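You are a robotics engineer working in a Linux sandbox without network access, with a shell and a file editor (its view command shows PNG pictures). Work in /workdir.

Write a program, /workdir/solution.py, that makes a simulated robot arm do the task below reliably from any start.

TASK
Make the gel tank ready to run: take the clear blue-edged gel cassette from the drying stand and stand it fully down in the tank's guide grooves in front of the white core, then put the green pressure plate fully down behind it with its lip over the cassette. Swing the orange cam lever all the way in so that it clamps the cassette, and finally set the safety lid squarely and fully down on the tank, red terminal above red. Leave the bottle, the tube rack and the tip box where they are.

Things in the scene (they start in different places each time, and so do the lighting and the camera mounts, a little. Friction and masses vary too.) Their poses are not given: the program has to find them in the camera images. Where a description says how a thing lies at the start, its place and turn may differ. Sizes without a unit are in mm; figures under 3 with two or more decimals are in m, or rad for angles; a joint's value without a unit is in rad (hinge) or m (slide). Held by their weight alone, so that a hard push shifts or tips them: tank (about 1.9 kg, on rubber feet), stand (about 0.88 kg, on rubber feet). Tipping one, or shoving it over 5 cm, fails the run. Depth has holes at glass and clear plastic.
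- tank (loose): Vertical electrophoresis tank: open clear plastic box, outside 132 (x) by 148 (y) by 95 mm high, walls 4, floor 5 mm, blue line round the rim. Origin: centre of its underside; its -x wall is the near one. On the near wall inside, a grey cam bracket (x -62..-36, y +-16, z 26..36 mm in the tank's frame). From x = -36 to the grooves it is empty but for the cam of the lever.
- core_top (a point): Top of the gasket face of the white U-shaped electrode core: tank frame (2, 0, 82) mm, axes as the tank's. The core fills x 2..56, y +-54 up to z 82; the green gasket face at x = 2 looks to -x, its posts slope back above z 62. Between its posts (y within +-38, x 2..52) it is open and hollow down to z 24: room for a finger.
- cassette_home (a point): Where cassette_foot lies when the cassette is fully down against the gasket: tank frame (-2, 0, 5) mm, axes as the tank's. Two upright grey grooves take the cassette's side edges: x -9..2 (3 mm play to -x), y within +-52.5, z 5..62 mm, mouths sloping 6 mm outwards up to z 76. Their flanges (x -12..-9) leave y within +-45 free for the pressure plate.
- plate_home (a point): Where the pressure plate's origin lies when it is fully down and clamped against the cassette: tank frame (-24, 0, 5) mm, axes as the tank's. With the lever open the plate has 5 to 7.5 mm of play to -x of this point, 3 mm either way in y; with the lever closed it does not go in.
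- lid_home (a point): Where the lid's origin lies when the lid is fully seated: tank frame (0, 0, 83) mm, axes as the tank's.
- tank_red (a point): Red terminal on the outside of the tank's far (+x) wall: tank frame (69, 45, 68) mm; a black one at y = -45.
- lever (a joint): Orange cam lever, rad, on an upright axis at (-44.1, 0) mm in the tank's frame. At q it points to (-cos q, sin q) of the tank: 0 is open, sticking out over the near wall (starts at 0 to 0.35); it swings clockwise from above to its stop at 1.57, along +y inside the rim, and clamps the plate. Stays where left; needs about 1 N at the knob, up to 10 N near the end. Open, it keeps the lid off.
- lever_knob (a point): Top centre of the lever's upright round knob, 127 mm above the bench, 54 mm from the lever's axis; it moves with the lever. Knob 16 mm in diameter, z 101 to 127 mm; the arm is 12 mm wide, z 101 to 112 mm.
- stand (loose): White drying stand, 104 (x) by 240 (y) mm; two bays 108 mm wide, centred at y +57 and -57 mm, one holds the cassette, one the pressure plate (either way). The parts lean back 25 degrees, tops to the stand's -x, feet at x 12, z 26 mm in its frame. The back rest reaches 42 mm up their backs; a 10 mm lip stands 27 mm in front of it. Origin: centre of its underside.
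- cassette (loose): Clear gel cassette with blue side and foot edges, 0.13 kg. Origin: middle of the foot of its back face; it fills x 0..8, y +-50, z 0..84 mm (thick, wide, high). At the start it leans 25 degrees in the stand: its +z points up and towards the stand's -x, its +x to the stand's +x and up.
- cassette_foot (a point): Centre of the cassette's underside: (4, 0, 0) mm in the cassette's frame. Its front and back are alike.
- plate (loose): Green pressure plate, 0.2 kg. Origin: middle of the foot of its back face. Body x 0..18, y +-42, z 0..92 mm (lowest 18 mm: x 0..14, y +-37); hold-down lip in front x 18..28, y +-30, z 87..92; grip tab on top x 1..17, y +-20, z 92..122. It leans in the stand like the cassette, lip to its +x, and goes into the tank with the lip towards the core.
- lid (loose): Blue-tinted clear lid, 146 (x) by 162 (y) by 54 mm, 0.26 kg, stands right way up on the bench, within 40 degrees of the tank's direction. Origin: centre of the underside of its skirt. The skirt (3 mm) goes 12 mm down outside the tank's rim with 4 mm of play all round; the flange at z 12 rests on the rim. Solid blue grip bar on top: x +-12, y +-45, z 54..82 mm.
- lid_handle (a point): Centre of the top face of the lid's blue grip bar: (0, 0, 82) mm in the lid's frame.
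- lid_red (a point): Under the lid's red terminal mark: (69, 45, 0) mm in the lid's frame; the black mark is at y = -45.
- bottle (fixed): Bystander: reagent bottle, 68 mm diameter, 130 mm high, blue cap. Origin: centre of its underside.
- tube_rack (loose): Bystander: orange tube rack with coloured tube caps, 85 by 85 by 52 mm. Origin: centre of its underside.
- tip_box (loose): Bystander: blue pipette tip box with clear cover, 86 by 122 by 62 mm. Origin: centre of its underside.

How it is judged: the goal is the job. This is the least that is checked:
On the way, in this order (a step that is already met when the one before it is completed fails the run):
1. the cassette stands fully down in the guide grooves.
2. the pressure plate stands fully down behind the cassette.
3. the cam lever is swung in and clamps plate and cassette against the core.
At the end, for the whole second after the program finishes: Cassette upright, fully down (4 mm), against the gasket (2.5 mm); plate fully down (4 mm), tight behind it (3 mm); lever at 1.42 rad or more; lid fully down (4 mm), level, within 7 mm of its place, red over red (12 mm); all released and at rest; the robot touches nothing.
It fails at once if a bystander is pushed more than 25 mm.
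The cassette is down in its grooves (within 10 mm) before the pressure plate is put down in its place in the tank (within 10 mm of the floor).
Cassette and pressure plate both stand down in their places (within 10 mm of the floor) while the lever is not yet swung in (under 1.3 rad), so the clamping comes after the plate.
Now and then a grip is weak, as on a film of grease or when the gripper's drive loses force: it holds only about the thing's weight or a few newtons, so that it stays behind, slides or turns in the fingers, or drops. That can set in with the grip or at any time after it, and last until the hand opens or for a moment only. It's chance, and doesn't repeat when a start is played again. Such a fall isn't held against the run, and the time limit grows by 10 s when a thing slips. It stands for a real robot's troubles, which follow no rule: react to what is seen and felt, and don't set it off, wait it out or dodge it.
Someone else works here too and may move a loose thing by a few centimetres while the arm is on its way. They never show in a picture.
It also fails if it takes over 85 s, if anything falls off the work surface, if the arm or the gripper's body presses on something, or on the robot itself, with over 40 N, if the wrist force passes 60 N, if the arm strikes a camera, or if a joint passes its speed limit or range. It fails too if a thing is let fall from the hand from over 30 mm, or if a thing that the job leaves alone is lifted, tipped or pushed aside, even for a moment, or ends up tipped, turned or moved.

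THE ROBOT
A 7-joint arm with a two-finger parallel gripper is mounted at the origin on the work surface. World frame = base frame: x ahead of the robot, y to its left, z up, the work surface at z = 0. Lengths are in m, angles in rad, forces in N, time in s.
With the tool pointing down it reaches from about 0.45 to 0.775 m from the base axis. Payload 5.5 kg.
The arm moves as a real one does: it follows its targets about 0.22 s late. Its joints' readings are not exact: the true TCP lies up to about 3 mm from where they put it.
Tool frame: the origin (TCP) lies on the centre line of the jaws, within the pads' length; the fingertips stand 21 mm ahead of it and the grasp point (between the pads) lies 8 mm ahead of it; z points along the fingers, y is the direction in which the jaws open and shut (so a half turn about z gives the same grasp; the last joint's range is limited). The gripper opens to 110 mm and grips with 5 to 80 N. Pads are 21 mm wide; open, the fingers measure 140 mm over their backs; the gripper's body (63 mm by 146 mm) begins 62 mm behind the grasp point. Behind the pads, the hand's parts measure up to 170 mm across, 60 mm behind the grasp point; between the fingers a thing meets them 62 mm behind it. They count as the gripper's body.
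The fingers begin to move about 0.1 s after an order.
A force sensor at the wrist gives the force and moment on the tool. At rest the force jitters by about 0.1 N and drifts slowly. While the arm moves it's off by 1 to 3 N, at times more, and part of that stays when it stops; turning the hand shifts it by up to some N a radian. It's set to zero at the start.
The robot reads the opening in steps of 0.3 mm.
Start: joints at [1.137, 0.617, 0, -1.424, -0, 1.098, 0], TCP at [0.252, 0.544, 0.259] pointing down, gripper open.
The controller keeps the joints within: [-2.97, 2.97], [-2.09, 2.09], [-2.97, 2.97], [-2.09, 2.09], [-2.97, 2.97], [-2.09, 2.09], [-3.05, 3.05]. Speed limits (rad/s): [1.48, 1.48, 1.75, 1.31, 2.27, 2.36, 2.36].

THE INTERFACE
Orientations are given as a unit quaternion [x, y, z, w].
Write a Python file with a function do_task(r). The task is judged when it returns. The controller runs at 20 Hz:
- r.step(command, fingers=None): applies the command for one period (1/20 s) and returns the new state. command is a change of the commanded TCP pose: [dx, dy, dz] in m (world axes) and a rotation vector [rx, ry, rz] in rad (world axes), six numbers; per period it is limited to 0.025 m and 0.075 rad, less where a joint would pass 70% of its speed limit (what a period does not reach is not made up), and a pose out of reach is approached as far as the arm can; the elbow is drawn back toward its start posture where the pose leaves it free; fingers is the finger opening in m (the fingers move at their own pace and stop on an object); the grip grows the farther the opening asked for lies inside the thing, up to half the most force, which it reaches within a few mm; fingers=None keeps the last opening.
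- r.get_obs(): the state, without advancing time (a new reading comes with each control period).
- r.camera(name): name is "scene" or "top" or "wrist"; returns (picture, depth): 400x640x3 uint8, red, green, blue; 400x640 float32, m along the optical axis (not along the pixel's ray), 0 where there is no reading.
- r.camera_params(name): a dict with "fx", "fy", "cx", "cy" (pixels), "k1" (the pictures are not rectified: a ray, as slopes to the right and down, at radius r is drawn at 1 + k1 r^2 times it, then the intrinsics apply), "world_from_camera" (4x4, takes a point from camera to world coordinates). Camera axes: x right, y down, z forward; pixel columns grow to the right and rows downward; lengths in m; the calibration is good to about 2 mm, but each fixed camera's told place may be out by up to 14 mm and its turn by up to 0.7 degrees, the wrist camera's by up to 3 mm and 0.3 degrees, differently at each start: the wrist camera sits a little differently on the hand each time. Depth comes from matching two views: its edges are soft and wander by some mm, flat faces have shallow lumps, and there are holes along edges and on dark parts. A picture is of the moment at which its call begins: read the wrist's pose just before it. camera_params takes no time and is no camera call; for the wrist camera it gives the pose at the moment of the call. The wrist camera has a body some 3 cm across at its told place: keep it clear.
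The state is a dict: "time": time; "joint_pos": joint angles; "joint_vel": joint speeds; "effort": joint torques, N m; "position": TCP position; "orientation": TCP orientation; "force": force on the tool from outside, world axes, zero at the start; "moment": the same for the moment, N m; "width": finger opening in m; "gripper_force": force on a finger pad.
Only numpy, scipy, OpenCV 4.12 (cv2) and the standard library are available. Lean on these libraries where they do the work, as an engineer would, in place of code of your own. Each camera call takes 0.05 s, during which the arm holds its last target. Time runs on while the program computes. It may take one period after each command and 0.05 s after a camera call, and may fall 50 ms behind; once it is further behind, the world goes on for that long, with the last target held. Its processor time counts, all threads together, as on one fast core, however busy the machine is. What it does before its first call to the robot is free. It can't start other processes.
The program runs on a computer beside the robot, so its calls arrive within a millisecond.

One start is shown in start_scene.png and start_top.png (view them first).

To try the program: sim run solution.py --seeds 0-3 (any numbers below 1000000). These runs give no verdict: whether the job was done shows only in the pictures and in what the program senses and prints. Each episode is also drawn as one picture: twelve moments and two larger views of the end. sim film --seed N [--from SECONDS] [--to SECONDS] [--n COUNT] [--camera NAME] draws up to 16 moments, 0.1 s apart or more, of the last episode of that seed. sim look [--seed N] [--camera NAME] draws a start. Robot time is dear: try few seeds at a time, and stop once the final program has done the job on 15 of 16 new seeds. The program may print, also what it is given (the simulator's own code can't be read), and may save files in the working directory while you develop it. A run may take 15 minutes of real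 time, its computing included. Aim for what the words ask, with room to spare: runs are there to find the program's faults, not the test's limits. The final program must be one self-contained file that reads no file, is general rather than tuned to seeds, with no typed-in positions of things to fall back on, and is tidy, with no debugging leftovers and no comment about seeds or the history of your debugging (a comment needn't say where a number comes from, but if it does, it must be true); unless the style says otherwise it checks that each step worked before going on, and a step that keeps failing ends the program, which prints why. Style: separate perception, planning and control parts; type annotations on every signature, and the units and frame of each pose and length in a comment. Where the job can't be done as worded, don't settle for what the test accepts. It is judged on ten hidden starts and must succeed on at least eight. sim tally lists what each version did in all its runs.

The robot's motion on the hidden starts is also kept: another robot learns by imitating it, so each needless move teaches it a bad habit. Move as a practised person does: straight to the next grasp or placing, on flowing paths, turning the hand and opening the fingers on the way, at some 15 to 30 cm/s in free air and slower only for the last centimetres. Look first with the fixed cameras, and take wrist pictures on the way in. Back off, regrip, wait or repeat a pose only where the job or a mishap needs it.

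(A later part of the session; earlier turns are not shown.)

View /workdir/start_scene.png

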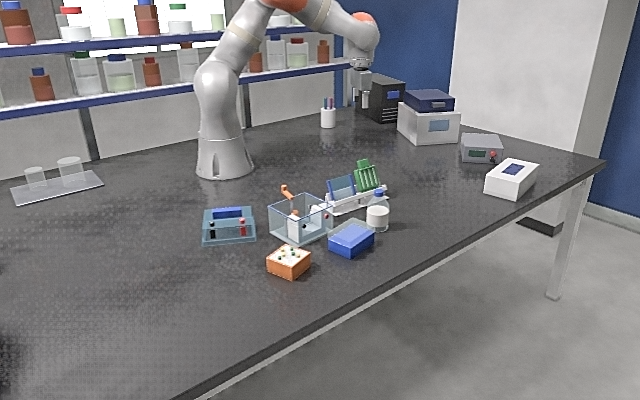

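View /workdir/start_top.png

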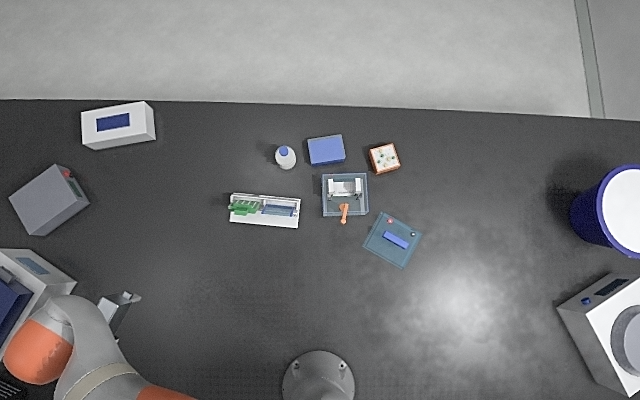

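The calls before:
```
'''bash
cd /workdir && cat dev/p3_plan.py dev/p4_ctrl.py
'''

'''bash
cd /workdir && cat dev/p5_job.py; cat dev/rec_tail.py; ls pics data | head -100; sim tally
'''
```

```text
# ======================================================================================
# Planning
# ======================================================================================

TOOL_DOWN = np.diag([-1.0, 1.0, -1.0, 1.0])  # tool pointing down at heading 0, jaws along y
GRASP_POINT = 8 * MM  # along z, tool frame
WRIST_CENTRE = np.array([0, 0, -0.263])  # tool frame
SHOULDER = np.array([0, 0, 0.36])  # world
LEAST_REACH = 0.425  # from shoulder to wrist centre, with the elbow short of its limit
MOST_TWIST = 2.75  # of the hand from the arm's own bearing, short of the last joint's limit

TRAVEL_SPEED, APPROACH_SPEED, INSERT_SPEED, CREEP_SPEED = 0.28, 0.16, 0.09, 0.004  # m/s
TURN_SPEED = 1.0  # rad/s
CLEAR_HEIGHT = 0.16  # what is this high (world) passes over everything on the bench
# How far inside a thing the fingers are asked to go. The light grip lets it slide, should it
# meet something on its way down, before the wrist is overloaded.
FIRM_GRIP, LIGHT_GRIP = 2.5 * MM, 0.35 * MM
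BUMP_FORCE, TOUCH_FORCE, PUSH_FORCE = 9.0, 3.0, 20.0


@dataclass(frozen=True)
class Part:
    """A thing to be carried to the tank."""
    name: str
    see: Callable[[View, Pose], Evidence]
    grip_point: tuple[float, float, float]  # between the pads (m, part's frame)
    grip_headings: tuple[float, ...]  # the hand's possible turns about the part's z
    grip_width: float
    top: tuple[float, ...]  # a patch of its top face, as top_is_at takes it (mm, part's frame)
    home: tuple[float, float, float]  # the origin when in place (m, tank frame)
    entry_height: float  # of the origin (m, tank frame), from which it goes straight down


CASSETTE = Part("cassette", see_cassette, (4 * MM, 0, 70 * MM), (np.pi / 2, -np.pi / 2), 8 * MM,
                (1.5, 6.5, 44.5, 48.5, 84.5), (-7 * MM, 0, 5 * MM), 0.115)
PLATE = Part("plate", see_plate, (9 * MM, 0, 108.5 * MM), (0.0,), 40 * MM,
             (5, 13, 0, 15, 122), (-27.3 * MM, 0, 5 * MM), 0.125)
LID = Part("lid", see_lid, (0, 0, 70 * MM), (np.pi / 2, -np.pi / 2), 24 * MM,
           (-7, 7, 22, 39, 82), (0, 0, 83 * MM), 0.14)


@dataclass(frozen=True)
class Waypoint:
    pose: Pose  # of the tool, world
    speed: float  # on the way here (m/s)
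    opening: float  # of the fingers on arrival
    force: float = BUMP_FORCE  # a change of the wrist force that stops the arm on the way here
    gate: bool = False  # the last place that is safe if the target has been moved
    look: bool = True  # whether pictures may be taken on the way here


Route = list[Waypoint]


def hand_coordinates(tool: Pose) -> Array:
    """The tool's pose (world) as x, y, z (m), tilt about x and y, and heading (rad).

    A straight line in these never turns the hand through the last joint's limit.
    """
    axis = np.cross([0, 0, -1], tool[:3, 2])
    tilt = axis / np.sinc(np.arccos(np.clip(-tool[2, 2], -1, 1)) / np.pi)
    level = make_pose(turn=-tilt) @ tool @ TOOL_DOWN
    return np.r_[tool[:3, 3], tilt[:2], np.arctan2(level[1, 0], level[0, 0])]


def hand_pose(coordinates: Array) -> Pose:
    """The tool's pose (world) from its hand coordinates."""
    return (make_pose(coordinates[:3], (*coordinates[3:5], 0)) @ make_pose(turn=(0, 0, coordinates[5]))
            @ TOOL_DOWN)


def part_from_tool(part: Part, heading: float, skew: float = 0.0) -> Pose:
    """The tool's pose in the frame of the part that it grips, pitched by skew (rad) about the part's y."""
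    return (make_pose(part.grip_point, (0, skew, 0)) @ make_pose(turn=(0, 0, heading)) @ TOOL_DOWN
            @ make_pose((0, 0, -GRASP_POINT)))


def choose_heading(part: Part, pose: Pose, tank: Pose, tool: Pose) -> float:
    """The grip's heading that turns the hand least and suits both the part and the tank (all world)."""
    def effort(heading: float) -> float:
        hands = [hand_coordinates(place @ part_from_tool(part, heading)) for place in (pose, tank)]
        twist = max(abs(hand[5] - np.arctan2(hand[1], hand[0])) for hand in hands)
        return abs(hands[0][5] - hand_coordinates(tool)[5]) + 100 * max(0.0, twist - MOST_TWIST)
    return min(part.grip_headings, key=effort)


def plan_grasp(part: Part, pose: Pose, heading: float) -> tuple[Pose, Pose]:
    """The tool's pose for the grasp, and the pose of the part once it is gripped (all world).

    Near the robot the hand cannot lean as far as the parts do. It then takes the plate's tab
    askew, and rocks the cassette forward on its foot as the jaws shut.
    """
    for ease in np.linspace(0, LEAN, 26):
        if part is PLATE:
            gripped, grip = pose, part_from_tool(part, heading, ease)
        else:
            toe = np.array([part.grip_width, 0, 0])  # m, part's frame
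            gripped, grip = pose @ make_pose(toe, (0, ease, 0)) @ make_pose(-toe), part_from_tool(part, heading)
        wrist = transform(gripped @ grip, WRIST_CENTRE - (0, 0, 0.045))
        if np.linalg.norm(wrist - SHOULDER) >= LEAST_REACH or pose[2, 2] > 0.99:
            break
    return gripped @ grip, gripped


def route_across(start: Pose, end: Pose, opening: float) -> Route:
    """From start to end (world) at travel speed, bowed outward only where it would cramp the elbow."""
    first, last = hand_coordinates(start), hand_coordinates(end)
    route = []
    for share in (0.25, 0.5, 0.75):
        pose = hand_pose(first + share * (last - first))
        wrist = transform(pose, WRIST_CENTRE) - SHOULDER
        outward = np.r_[wrist[:2], 0] / np.linalg.norm(wrist[:2])
        cramp = max(0.0, LEAST_REACH + 0.04 - np.linalg.norm(wrist))
        route.append(Waypoint(shifted(pose, cramp * outward), TRAVEL_SPEED, opening))
    return route + [Waypoint(end, TRAVEL_SPEED, opening)]


def route_to_grasp(part: Part, start: Pose, pose: Pose, heading: float) -> Route:
    """From the tool's start over the part at pose (both world), then down along the fingers."""
    grasp, gripped = plan_grasp(part, pose, heading)
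    rocked = np.linalg.norm((gripped - pose) @ (0, 0, part.grip_point[2] + 0.014, 1))
    opening = part.grip_width + 0.028 + 2 * rocked
    gate = grasp @ make_pose((0, 0, -0.045))
    above = at_height(gate, max(gate[2, 3] + 0.03, CLEAR_HEIGHT + FINGERTIP + 0.02))
    descent = [Waypoint(gate, APPROACH_SPEED, opening, gate=True), Waypoint(grasp, INSERT_SPEED, opening)]
    return route_across(at_height(start, max(start[2, 3], above[2, 3] - 0.02)), above, opening) + descent


def route_to_seat(part: Part, start: Pose, tool_from_part: Pose, tank: Pose, seat: Pose) -> Route:
    """From the grasp at start up, across and down until the part touches its seat (all world)."""
    firm, light = part.grip_width - FIRM_GRIP, part.grip_width - LIGHT_GRIP
    seated = seat @ inverse(tool_from_part)
    rise = seated[2, 3] - seat[2, 3]  # of the tool above the part's origin
    above = at_height(seated, CLEAR_HEIGHT + rise)
    entry = at_height(seated, tank[2, 3] + part.entry_height + rise)
    raised = hand_coordinates(at_height(start, above[2, 3]))
    raised[3:5] = hand_coordinates(seated)[3:5]
    return [Waypoint(at_height(start, min(start[2, 3] + 0.05, above[2, 3])), APPROACH_SPEED, firm, PUSH_FORCE),
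            Waypoint(hand_pose(raised), TRAVEL_SPEED, firm),
            *route_across(hand_pose(raised), above, firm),
            Waypoint(entry, APPROACH_SPEED, firm, gate=True),
            Waypoint(shifted(entry, (0, 0, -0.015)), INSERT_SPEED, light),
            Waypoint(shifted(seated, (0, 0, 9 * MM)), INSERT_SPEED, light),
            Waypoint(shifted(seated, (0, 0, 2 * MM)), 0.025, light, look=False),
            Waypoint(shifted(seated, (0, 0, -4 * MM)), CREEP_SPEED, light, TOUCH_FORCE, look=False)]


def route_up(tool: Pose, opening: float, height: float) -> Route:
    """Straight up until the fingertips are at the height (m, world)."""
    return [Waypoint(at_height(tool, max(tool[2, 3], height + FINGERTIP)), APPROACH_SPEED, opening)]


KNOB_OPENING = 24 * MM  # the fingers straddle the knob and one of them pushes it


def knob_pose(tank: Pose, angle: float, fingertips: float = 0.109, ahead: float = 0.0) -> Pose:
    """The tool's pose (world) round the knob at a lever angle, with the jaws along its path.

    fingertips is their height (m, tank frame); ahead is an offset (m) along the path.
    """
    pose = (tank @ make_pose(LEVER_AXIS, (0, 0, -angle))
            @ make_pose((-LEVER_LENGTH, ahead, fingertips + FINGERTIP)) @ TOOL_DOWN)
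    # Close to the robot the hand leans outward, about its fingertips, to spare the elbow.
    cramp = max(0.0, LEAST_REACH - np.linalg.norm(transform(pose, WRIST_CENTRE) - SHOULDER))
    lean = np.cross((0, 0, 1), pose[:3, 3]) / np.linalg.norm(pose[:2, 3]) * cramp / -WRIST_CENTRE[2]
    tips = transform(pose, np.array([0, 0, FINGERTIP]))
    return make_pose(tips, lean) @ make_pose(-tips) @ pose


def route_to_knob(tank: Pose, angle: float) -> Route:
    return [Waypoint(knob_pose(tank, angle, 0.145), APPROACH_SPEED, KNOB_OPENING + 0.006, gate=True),
            Waypoint(knob_pose(tank, angle), INSERT_SPEED, KNOB_OPENING)]


def route_of_swing(tank: Pose, angle: float) -> Route:
    """Along the knob's arc from the angle to the stop, slowing as the cam bites."""
    ahead = (KNOB_OPENING - KNOB_DIAMETER) / 2
    legs = [(a, 0.06) for a in np.linspace(min(angle, 1.35), 1.35, 10)] + [(1.5, 0.03), (LEVER_STOP, 0.012)]
    return [Waypoint(knob_pose(tank, a, ahead=ahead), speed, KNOB_OPENING, PUSH_FORCE) for a, speed in legs]


def route_off_knob(tank: Pose, angle: float) -> Route:
    return [Waypoint(knob_pose(tank, angle, 0.114), INSERT_SPEED / 2, KNOB_OPENING, PUSH_FORCE),
            Waypoint(knob_pose(tank, angle, CLEAR_HEIGHT), APPROACH_SPEED, KNOB_OPENING + 0.006, PUSH_FORCE)]


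# ======================================================================================
# Control
# ======================================================================================

PERIOD = 0.05
TICK = PERIOD / 2  # of the path generator
SMOOTHING_TICKS = 12
LOOK_INTERVAL = 0.25
PATIENCE = 24  # periods for which the arm waits at a gate or for the end of a route
STEP_LIMITS = (0.025, 0.075)  # m and rad in one period
# Share of a command that the arm has yet to carry out 1, 2, ... periods later.
ARM_LAG = np.array([1.0, 0.927, 0.738, 0.537, 0.376, 0.257, 0.174, 0.116, 0.077, 0.051, 0.034, 0.022, 0.014, 0.009])



class Contact(Mishap):
    """The wrist felt more force than the route allows."""


def limited(vector: Array, most: float) -> Array:
    return vector * min(1.0, most / max(np.linalg.norm(vector), 1e-12))


class Arm:
    """Moves the tool along routes without stopping at their corners, and takes pictures on the way.

    A lead point runs along the straight legs, and the arm is sent its moving average. Both are
    hand coordinates followed by the finger opening.
    """

    def __init__(self, robot: Any) -> None:
        self.robot = robot
        self.state = robot.get_obs()
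        self.command = self.tool  # the controller's target (world), as far as is known
        self.sent: deque[tuple[float, Array]] = deque(maxlen=len(ARM_LAG))  # time, command
        self.idle_force = np.zeros(3)  # the wrist's reading when nothing is touched (world)
        self.mount = np.zeros(3)  # correction to the wrist camera's place (m, tool frame)
        self.last_look = self.clock = self.time
        self.restart(self.tool, self.state["width"])

    @property
    def time(self) -> float:
        return self.state["time"]

    @property
    def tool(self) -> Pose:
        """The tool's measured pose (world)."""
        return make_pose(self.state["position"], Rotation.from_quat(self.state["orientation"]).as_rotvec())

    @property
    def push(self) -> Array:
        """Force (N, world) on the tool from whatever it touches."""
        return self.state["force"] - self.idle_force

    @property
    def opening(self) -> float:
        """The finger opening last asked for."""
        return float(self.lead[6])

    @property
    def goal(self) -> Pose:
        """Where the last route ends (world)."""
        return hand_pose(self.lead)

    def picture(self, camera: str = "wrist") -> View:
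        self.state = self.robot.get_obs()
        tool, params = self.tool, self.robot.camera_params(camera)
        rgb, depth = self.robot.camera(camera)
        self.last_look, self.state = self.time, self.robot.get_obs()
        correction = tool[:3, :3] @ self.mount if camera == "wrist" else np.zeros(3)
        return View(rgb, depth, params, shifted(params["world_from_camera"], correction), tool)

    def restart(self, tool: Pose, opening: float) -> None:
        """Forget the path so far and begin the next one at rest at this pose (world)."""
        self.lead = np.r_[hand_coordinates(tool), opening]
        self.trail = deque([self.lead] * SMOOTHING_TICKS, maxlen=SMOOTHING_TICKS)

    def send(self, target: Pose, opening: float) -> None:
        """Command one period toward the target (world)."""
        step = np.r_[limited(target[:3, 3] - self.command[:3, 3], STEP_LIMITS[0]),
                     limited(turn_between(self.command, target), STEP_LIMITS[1])]
        self.state = self.robot.step(step, opening)
        self.sent.append((self.time, step))
        self.nudge_command(step)

    def nudge_command(self, step: Array) -> None:
        self.command = make_pose(self.command[:3, 3] + step[:3], step[3:]) @ shifted(self.command, -self.command[:3, 3])

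    def resync(self) -> None:
        """Allow for motion that the controller dropped at a joint's limits."""
        ages = [(self.time - time) / PERIOD for time, _ in self.sent]
        pending = np.interp(ages, range(len(ARM_LAG)), ARM_LAG, right=0) @ np.array([step for _, step in self.sent])
        tool = self.tool
        drift = np.r_[tool[:3, 3] - self.command[:3, 3], turn_between(self.command, tool)] + pending
        slack = 0.4 * MM + 0.04 * np.linalg.norm(pending[:3]) + 0.004 * np.linalg.norm(pending[3:])  # m
        self.nudge_command(0.5 * np.r_[drift[:3] - limited(drift[:3], slack), drift[3:] - limited(drift[3:], 6 * slack)])

    def advance(self, route: Route, leg: int) -> int:
        """Move the lead point on by a tick; returns the leg it is then on."""
        left = TICK
        while left > 0 and leg < len(route):
            way = np.r_[hand_coordinates(route[leg].pose), route[leg].opening] - self.lead
            needs = max(np.linalg.norm(way[:3]) / route[leg].speed, np.linalg.norm(way[3:6]) / TURN_SPEED, 1e-9)
            self.lead = self.lead + way * min(1.0, left / needs)
            leg, left = leg + (needs <= left), left - needs
        self.trail.append(self.lead)
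        return leg

    def follow(self, plan: Callable[[], Route], watch: Callable[[View], bool] | None = None,
               feel: Callable[[], None] | None = None, within: float | None = None,
               look_within: float = np.inf, must_see: bool = True) -> None:
        """Follow the route that plan gives, planning anew after each picture.

        watch gets wrist pictures, from look_within (m) of the end on, and says whether the target
        is in sight; if not the arm waits at the gate, for a moment only unless must_see. feel is called each period. Returns once
        the tool is within so many m of the end or, if None, while it is still moving, so that the
        next route flows on. Raises Contact, with the arm stopped, if the force passes a leg's limit.
        """
        route, leg, waited = plan(), 0, 0
        gate = next((index for index, waypoint in enumerate(route) if waypoint.gate), len(route))
        in_sight = gate_open = watch is None
        while True:
            gate_open = gate_open or (leg >= gate and (in_sight or (not must_see and waited > PATIENCE / 3)))
            legs = route if gate_open else route[:gate + 1]
            leg = min(leg, len(route) - 1)
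            look = (watch is not None and route[leg].look and self.time + PERIOD + TICK > self.last_look + LOOK_INTERVAL
                    and distance(self.tool, route[-1].pose) < look_within)
            leg = self.drive(legs, leg, look)
            self.guard(route[min(leg, len(route) - 1)].force)
            if feel is not None:
                feel()
            if leg == len(route) and (within is None or distance(self.tool, route[-1].pose) < within):
                return
            waited = waited + 1 if leg >= len(legs) else 0
            if waited > PATIENCE:
                raise Mishap("the arm cannot reach its target" if leg == len(route) else "the target is not in sight")
            if look:
                in_sight = watch(self.picture())
                old_end, route = route[-1].pose, plan()
                if leg > gate and (distance(old_end, route[-1].pose) > 8 * MM
                                   or (must_see and not in_sight and self.tool[2, 3] > route[gate].pose[2, 3])):
                    leg, gate_open = gate, False
                    self.restart(blend(self.tool, self.command, 0.5), self.opening)

    def drive(self, route: Route, leg: int, look: bool) -> int:
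        """Command one period along the route; returns the leg that the lead point is then on.

        The arm holds its target during a picture, so half of that time is made up beforehand.
        """
        self.clock = max(self.clock, self.time - PERIOD)
        while self.clock < self.time + PERIOD + (TICK if look else 0) - TICK / 2:
            leg = self.advance(route, leg)
            self.clock += TICK
        smooth = np.mean(self.trail, axis=0)
        self.send(hand_pose(smooth), smooth[6])
        self.resync()
        return leg

    def guard(self, limit: float) -> None:
        force = np.linalg.norm(self.push)
        if force > limit:
            self.halt()
            raise Contact(f"the hand met {force:.0f} N")
        self.idle_force = self.idle_force + 0.12 * limited(self.push, TOUCH_FORCE)

    def halt(self) -> None:
        """Stop where the tool is now, easing off what it presses on."""
        ease = -limited(-self.push * 0.03 * MM, 0.5 * MM)
        self.restart(shifted(self.tool, ease), self.opening)
        self.send(self.goal, self.opening)

    def move_fingers(self, opening: float, done: Callable[[], bool]) -> bool:
        """Ask for the opening and hold the pose until done, or for 1 s; returns whether done."""
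        self.restart(self.goal, opening)
        for _ in range(20):
            self.send(self.goal, opening)
            if done():
                break
        self.clock = self.time
        return done()

    def grip(self, width: float) -> bool:
        """Shut the fingers on a thing of the width (m); returns whether they hold it firmly."""
        return self.move_fingers(width - FIRM_GRIP, lambda: self.state["gripper_force"] > 20 and self.holds(width))

    def holds(self, width: float) -> bool:
        """Whether the fingers press on a thing of the width (m)."""
        return abs(self.state["width"] - width) < 1.5 * MM and self.state["gripper_force"] > 0.1

    def release(self, opening: float) -> None:
        self.move_fingers(opening, lambda: self.state["width"] > opening - 6 * MM)
```

```text
# ======================================================================================
# Job
# ======================================================================================

ATTEMPTS = 5
JAW_AXES = make_pose((0, 0, GRASP_POINT), (np.pi / 2, 0, 0))  # z along the jaws, tool frame


class Job:
    """The steps of the job, and what is believed about the things (all poses in the world frame)."""

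    def __init__(self, robot: Any) -> None:
        self.arm = Arm(robot)
        top = self.arm.picture("top")
        self.arm.mount = calibrate_mount(self.arm.picture())
        self.tank = survey_tank(top)
        self.lever = 0.0  # rad
        cassette, plate = survey_stand(top)
        self.poses = {CASSETTE: cassette, PLATE: plate, LID: survey_lid(top, self.tank)}
        # The height above the bench (m) of each part that still stands as it did at the start.
        self.rest_heights = {CASSETTE: BAY_Z, PLATE: BAY_Z, LID: 0.0}
        self.tool_from_part: Pose | None = None  # while a part is held
        self.trim = 0.0  # of the plate's seat along the tank's x (m)

    def run(self) -> None:
        self.install(CASSETTE)
        self.install(PLATE)
        self.clamp()
        self.install(LID)

    def report(self, text: str) -> None:
        print(f"{self.arm.time:5.1f} s: {text}")

    # ---- Keeping the beliefs up to date ----

    def watch_tank(self, view: View) -> bool:
        tank = locate(view, see_tank, view.on_bench(self.tank), ON_BENCH)
        if tank is not None:
            angle = lever_angle(view, tank)
            self.tank, self.lever = tank, self.lever if angle is None else angle
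        return tank is not None

    def watch_part(self, part: Part, view: View) -> bool:
        guess, doubt = self.poses[part], DISTURBED
        if part in self.rest_heights:
            guess, doubt = shifted(view.on_bench(guess), (0, 0, self.rest_heights[part])), ON_BENCH
        pose = locate(view, part.see, guess, doubt)
        if pose is not None:
            if part is CASSETTE and part in self.rest_heights:  # the plate shares its stand
                self.poses[PLATE] = pose @ inverse(self.poses[part]) @ self.poses[PLATE]
            self.poses[part] = pose
        return pose is not None

    def watch_load(self, part: Part, view: View) -> bool:
        """Follow the tank, and the held part as long as the tank does not hide its foot."""
        guess = view.tool @ self.tool_from_part
        in_tank = (inverse(self.tank) @ guess)[:3, 3]
        if np.linalg.norm(in_tank[:2]) < 0.06 and in_tank[2] < part.entry_height - 0.025:
            return self.watch_tank(view)
        pose = locate(view, part.see, guess, IN_HAND, view.tool @ JAW_AXES)
        if pose is not None:
            slip = distance(pose, guess)
            if slip > 4 * MM:
                self.report(f"the {part.name} has slipped {slip / MM:.0f} mm in the fingers")
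            self.tool_from_part = inverse(view.tool) @ blend(guess, pose, 1.0 if slip > 4 * MM else 0.3)
        return self.watch_tank(view) and pose is not None

    def seat(self, part: Part) -> Pose:
        return self.tank @ make_pose(part.home) @ make_pose((self.trim if part is PLATE else 0, 0, 0))

    def looks_seated(self, part: Part) -> bool:
        view = self.arm.picture()
        self.watch_tank(view)
        return top_is_at(view, self.seat(part), part.top)

    # ---- Cassette, plate and lid ----

    def install(self, part: Part) -> None:
        for _ in range(ATTEMPTS):
            try:
                if self.tool_from_part is None:
                    self.pick(part)
                self.set_down(part)
                self.let_go(part)
                break
            except Mishap as mishap:
                self.report(f"{part.name}: {mishap}")
                if self.recover(part):
                    break
        else:
            raise Mishap(f"the {part.name} is not in place after {ATTEMPTS} attempts")
        self.report(f"the {part.name} is in place")

    def pick(self, part: Part) -> None:
        arm, start = self.arm, self.arm.goal
        heading = choose_heading(part, self.poses[part], self.tank, start)
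        arm.follow(lambda: route_to_grasp(part, start, self.poses[part], heading),
                   lambda view: self.watch_part(part, view), within=1.5 * MM, look_within=0.25)
        self.rest_heights.pop(part, None)
        if not arm.grip(part.grip_width):
            raise Mishap("the fingers have no firm hold")
        grasp, gripped = plan_grasp(part, self.poses[part], heading)
        self.tool_from_part = inverse(grasp) @ gripped

    def set_down(self, part: Part) -> None:
        """Carry the held part to the tank and lower it until it touches its seat."""
        arm, start = self.arm, self.arm.goal
        felt: deque[bool] = deque([True], maxlen=2)

        def feel() -> None:
            felt.append(arm.holds(part.grip_width))
            if not any(felt):
                raise Mishap("it has left the fingers")

        try:
            arm.follow(lambda: route_to_seat(part, start, self.tool_from_part, self.tank, self.seat(part)),
                       lambda view: self.watch_load(part, view), feel, within=1 * MM, must_see=False)
        except Contact as contact:
            short = (arm.tool @ self.tool_from_part - self.seat(part))[:3, 3]
            if np.linalg.norm(short) > 3 * MM and not self.looks_seated(part):
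                if part is PLATE and np.linalg.norm(short[:2]) < 5 * MM:
                    # High up it has caught on the cassette in front, lower down on the cam behind.
                    self.trim += -1.5 * MM if short[2] > 58 * MM else 1.5 * MM
                raise Mishap(f"{contact}, {np.linalg.norm(short) / MM:.0f} mm short of its seat") from contact

    def let_go(self, part: Part) -> None:
        arm = self.arm
        self.poses[part], self.tool_from_part = arm.tool @ self.tool_from_part, None
        arm.release(part.grip_width + 0.013)
        route = route_up(arm.goal, arm.opening, 0.2 if part is LID else 0.145)
        arm.follow(lambda: route, within=3 * MM if part is LID else None)
        if not self.looks_seated(part):
            raise Mishap("it does not look fully down")

    def recover(self, part: Part) -> bool:
        """Get clear after a mishap and find out how things stand; returns whether the part is in place."""
        arm = self.arm
        arm.halt()
        if self.tool_from_part is not None and arm.holds(part.grip_width):
            rise = (arm.tool - arm.tool @ self.tool_from_part)[2, 3]  # of the tool above the part's origin
            route = route_up(arm.goal, arm.opening, CLEAR_HEIGHT + rise - FINGERTIP)
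            arm.follow(lambda: route, lambda view: self.watch_load(part, view), within=3 * MM)
            return False
        self.tool_from_part = None
        self.rest_heights.pop(part, None)
        arm.release(max(arm.opening, part.grip_width + 0.013))
        route = route_up(arm.goal, arm.opening, CLEAR_HEIGHT)
        arm.follow(lambda: route, within=5 * MM)
        if self.looks_seated(part):
            return True
        if not self.watch_part(part, arm.picture()):
            raise Mishap(f"the {part.name} cannot be found")
        return False

    # ---- Lever ----

    def clamp(self) -> None:
        for _ in range(ATTEMPTS):
            try:
                self.swing_lever()
            except Mishap as mishap:
                self.report(f"lever: {mishap}")
            self.arm.follow(lambda: route_off_knob(self.tank, self.lever))
            if self.watch_tank(self.arm.picture()) and self.lever > LEVER_CLAMPED:
                self.report(f"the lever is in at {self.lever:.2f} rad")
                return
        raise Mishap(f"the lever is at {self.lever:.2f} rad after {ATTEMPTS} attempts")

    def swing_lever(self) -> None:
        self.arm.follow(lambda: route_to_knob(self.tank, self.lever), self.watch_tank, within=8 * MM, must_see=False)
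        angle = self.lever
        self.arm.follow(lambda: route_of_swing(self.tank, angle), self.watch_tank, within=1 * MM)


def do_task(r: Any) -> None:
    try:
        Job(r).run()
    except Mishap as mishap:
        print(f"Stopped: {mishap}")


import pickle as _pk, time as _tm, hashlib as _h, traceback as _tb, os as _os, builtins as _b
_do = do_task
class _Rec:
    def __init__(s, r):
        s.r=r; s.k=0
        z=[np.ones(3000000) for i in range(2)]; del z; z=[np.ones(2000000) for i in range(2)]; s.f=None
    def step(s, c, f=None):
        o=s.r.step(c,f); s.f.write(_pk.dumps(('s',o,np.array(c),f))); return o
    def get_obs(s): s.o=s.r.get_obs(); return s.o
    def camera_params(s,n):
        global _log
        s.p=s.r.camera_params(n)
        if s.f is None:
            tag=_h.md5(s.p['world_from_camera'].tobytes()).hexdigest()[:4]; _b.print('tag',tag,flush=True)
            s.d='/workdir/data/fr_'+tag; _os.makedirs(s.d,exist_ok=True); s.f=open('/workdir/data/run_%s.pkl'%tag,'wb',buffering=0); _log=open('/workdir/data/log_%s.txt'%tag,'w',buffering=1)
        return s.p
    def camera(s,n):
        x=s.r.camera(n)
        f=open('%s/%d'%(s.d,s.k),'wb'); f.write(np.ascontiguousarray(x[0])); f.write((x[1]*20000).astype(np.uint16)); f.close(); s.f.write(_pk.dumps(('f',n,s.o,s.p,s.k))); s.k+=1
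        return x
def print(*a):
    l=' '.join(str(x) for x in a); _log.write(l+'\n')
    if not l.startswith('#'): _b.print(l,flush=True)
def D(p): return None if p is None else np.r_[p[:3,3]*1000, np.degrees(Rotation.from_matrix(p[:3,:3]).as_rotvec())].round(1)
_fit=fit; _ag=[]
def fit(*a):
    x=_fit(*a); _ag.append(round(x[1],2)); return x
def _wrap(name,show):
    f=getattr(Job,name)
    def g(self,*a):
        _ag.clear(); x=f(self,*a); print('# %.2f'%self.arm.time,name,x,*show(self,*a),_ag); return x
    setattr(Job,name,g)
_wrap('watch_tank',lambda s,v:(D(s.tank),round(s.lever,3)))
_wrap('watch_part',lambda s,p,v:(p.name,D(s.poses[p])))
_wrap('watch_load',lambda s,p,v:(D(s.tool_from_part),D(inverse(s.seat(p))@v.tool@s.tool_from_part),round(s.arm.state['gripper_force'],1)))
_wrap('set_down',lambda s,p:(D(inverse(s.seat(p))@s.arm.tool@s.tool_from_part),s.arm.push))
_wrap('pick',lambda s,p:(s.arm.state['joint_pos'],s.arm.push))
_wrap('looks_seated',lambda s,p:())
def do_task(r):
    np.set_printoptions(precision=2,suppress=True,linewidth=200,legacy='1.25')
    rec=_Rec(r)
    try: _do(rec); rec.get_obs(); rec.camera_params('wrist'); rec.camera('wrist')
    except Exception: print(_tb.format_exc())
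data:
fr_102a
fr_11fe
fr_2f16
fr_490b
fr_6c3d
fr_73fb
fr_7618
fr_931d
fr_978b
fr_ac89
fr_ad99
fr_dfbb
fr_efe2
log_102a.txt
log_11fe.txt
log_2f16.txt
log_490b.txt
log_6c3d.txt
log_73fb.txt
log_7618.txt
log_931d.txt
log_978b.txt
log_ac89.txt
log_ad99.txt
log_dfbb.txt
log_efe2.txt
probe1.pkl
run_102a.pkl
run_11fe.pkl
run_2f16.pkl
run_490b.pkl
run_6c3d.pkl
run_73fb.pkl
run_7618.pkl
run_931d.pkl
run_978b.pkl
run_ac89.pkl
run_ad99.pkl
run_dfbb.pkl
run_efe2.pkl
start_1799218185627.pkl
start_1799218206094.pkl
start_1799218206339.pkl
start_1799218206614.pkl
start_1799218206692.pkl
start_1799218218269.pkl
start_1799218218554.pkl
start_1799218218629.pkl
start_1799218218796.pkl
start_1799218227357.pkl
start_1799218227408.pkl
start_1799218227603.pkl

pics:
a.png
b.png
film_13_0.png
film_14_0.png
film_15_0.png
film_16_0.png
film_17_0.png
film_19_0.png
film_20_0.png
film_21_0.png
film_25_1.png
film_25_2.png
film_25_3.png
film_25_4.png
film_29_1.png
film_29_4.png
film_29_5.png
film_29_6.png
film_37_1.png
film_37_10.png
film_37_11.png
film_37_12.png
film_37_6.png
film_37_7.png
film_37_8.png
film_37_9.png
part_0_0.png
scenes.png
tops.png
w_cass.png
w_lever.png
w_lid.png
w_lid_hi.png
w_plate.png
w_stand_hi.png
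w_stand_hi_mov.png
w_tank.png
w_tank_hi.png
w_tank_hi_mov.png
versions 1-1: 12 runs
version 2, dev/probe1.py: 1 runs, on seeds 0; peak wrist force 2 N, highest fall 0 mm, largest shift of a thing to be left alone 0 mm
version 3, dev/probe2.py: 1 runs, on seeds 0; peak wrist force 54 N, highest fall 0 mm, largest shift of a thing to be left alone 0 mm
version 4, dev/rec.py: 1 runs, on seeds 0; peak wrist force 3 N, highest fall 0 mm, largest shift of a thing to be left alone 0 mm
version 5, dev/probe3.py: 1 runs, on seeds 0; peak wrist force 0 N, highest fall 0 mm, largest shift of a thing to be left alone 0 mm
version 6, dev/rec.py: 1 runs, on seeds 0; peak wrist force 74 N, highest fall 0 mm, largest shift of a thing to be left alone 0 mm
version 7, dev/rec.py: 1 runs, on seeds 0; peak wrist force 0 N, highest fall 0 mm, largest shift of a thing to be left alone 0 mm
version 8, dev/rec.py: 1 runs, on seeds 0; peak wrist force 74 N, highest fall 0 mm, largest shift of a thing to be left alone 0 mm
version 9, dev/rec.py: 1 runs, on seeds 0; peak wrist force 14 N, highest fall 0 mm, largest shift of a thing to be left alone 0 mm
version 10, dev/rec.py: 1 runs, on seeds 0; peak wrist force 29 N, highest fall 0 mm, largest shift of a thing to be left alone 0 mm
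version 11, dev/rec.py: 4 runs, on seeds 1-4; peak wrist force 23 N, highest fall 0 mm, largest shift of a thing to be left alone 2 mm
version 12, dev/rec.py: 4 runs, on seeds 1,4-6; peak wrist force 40 N, highest fall 0 mm, largest shift of a thing to be left alone 1 mm
version 13, dev/rec.py: 8 runs, on seeds 1,6-12; peak wrist force 18 N, highest fall 0 mm, largest shift of a thing to be left alone 1 mm
The program as it stands hasn't run.
```

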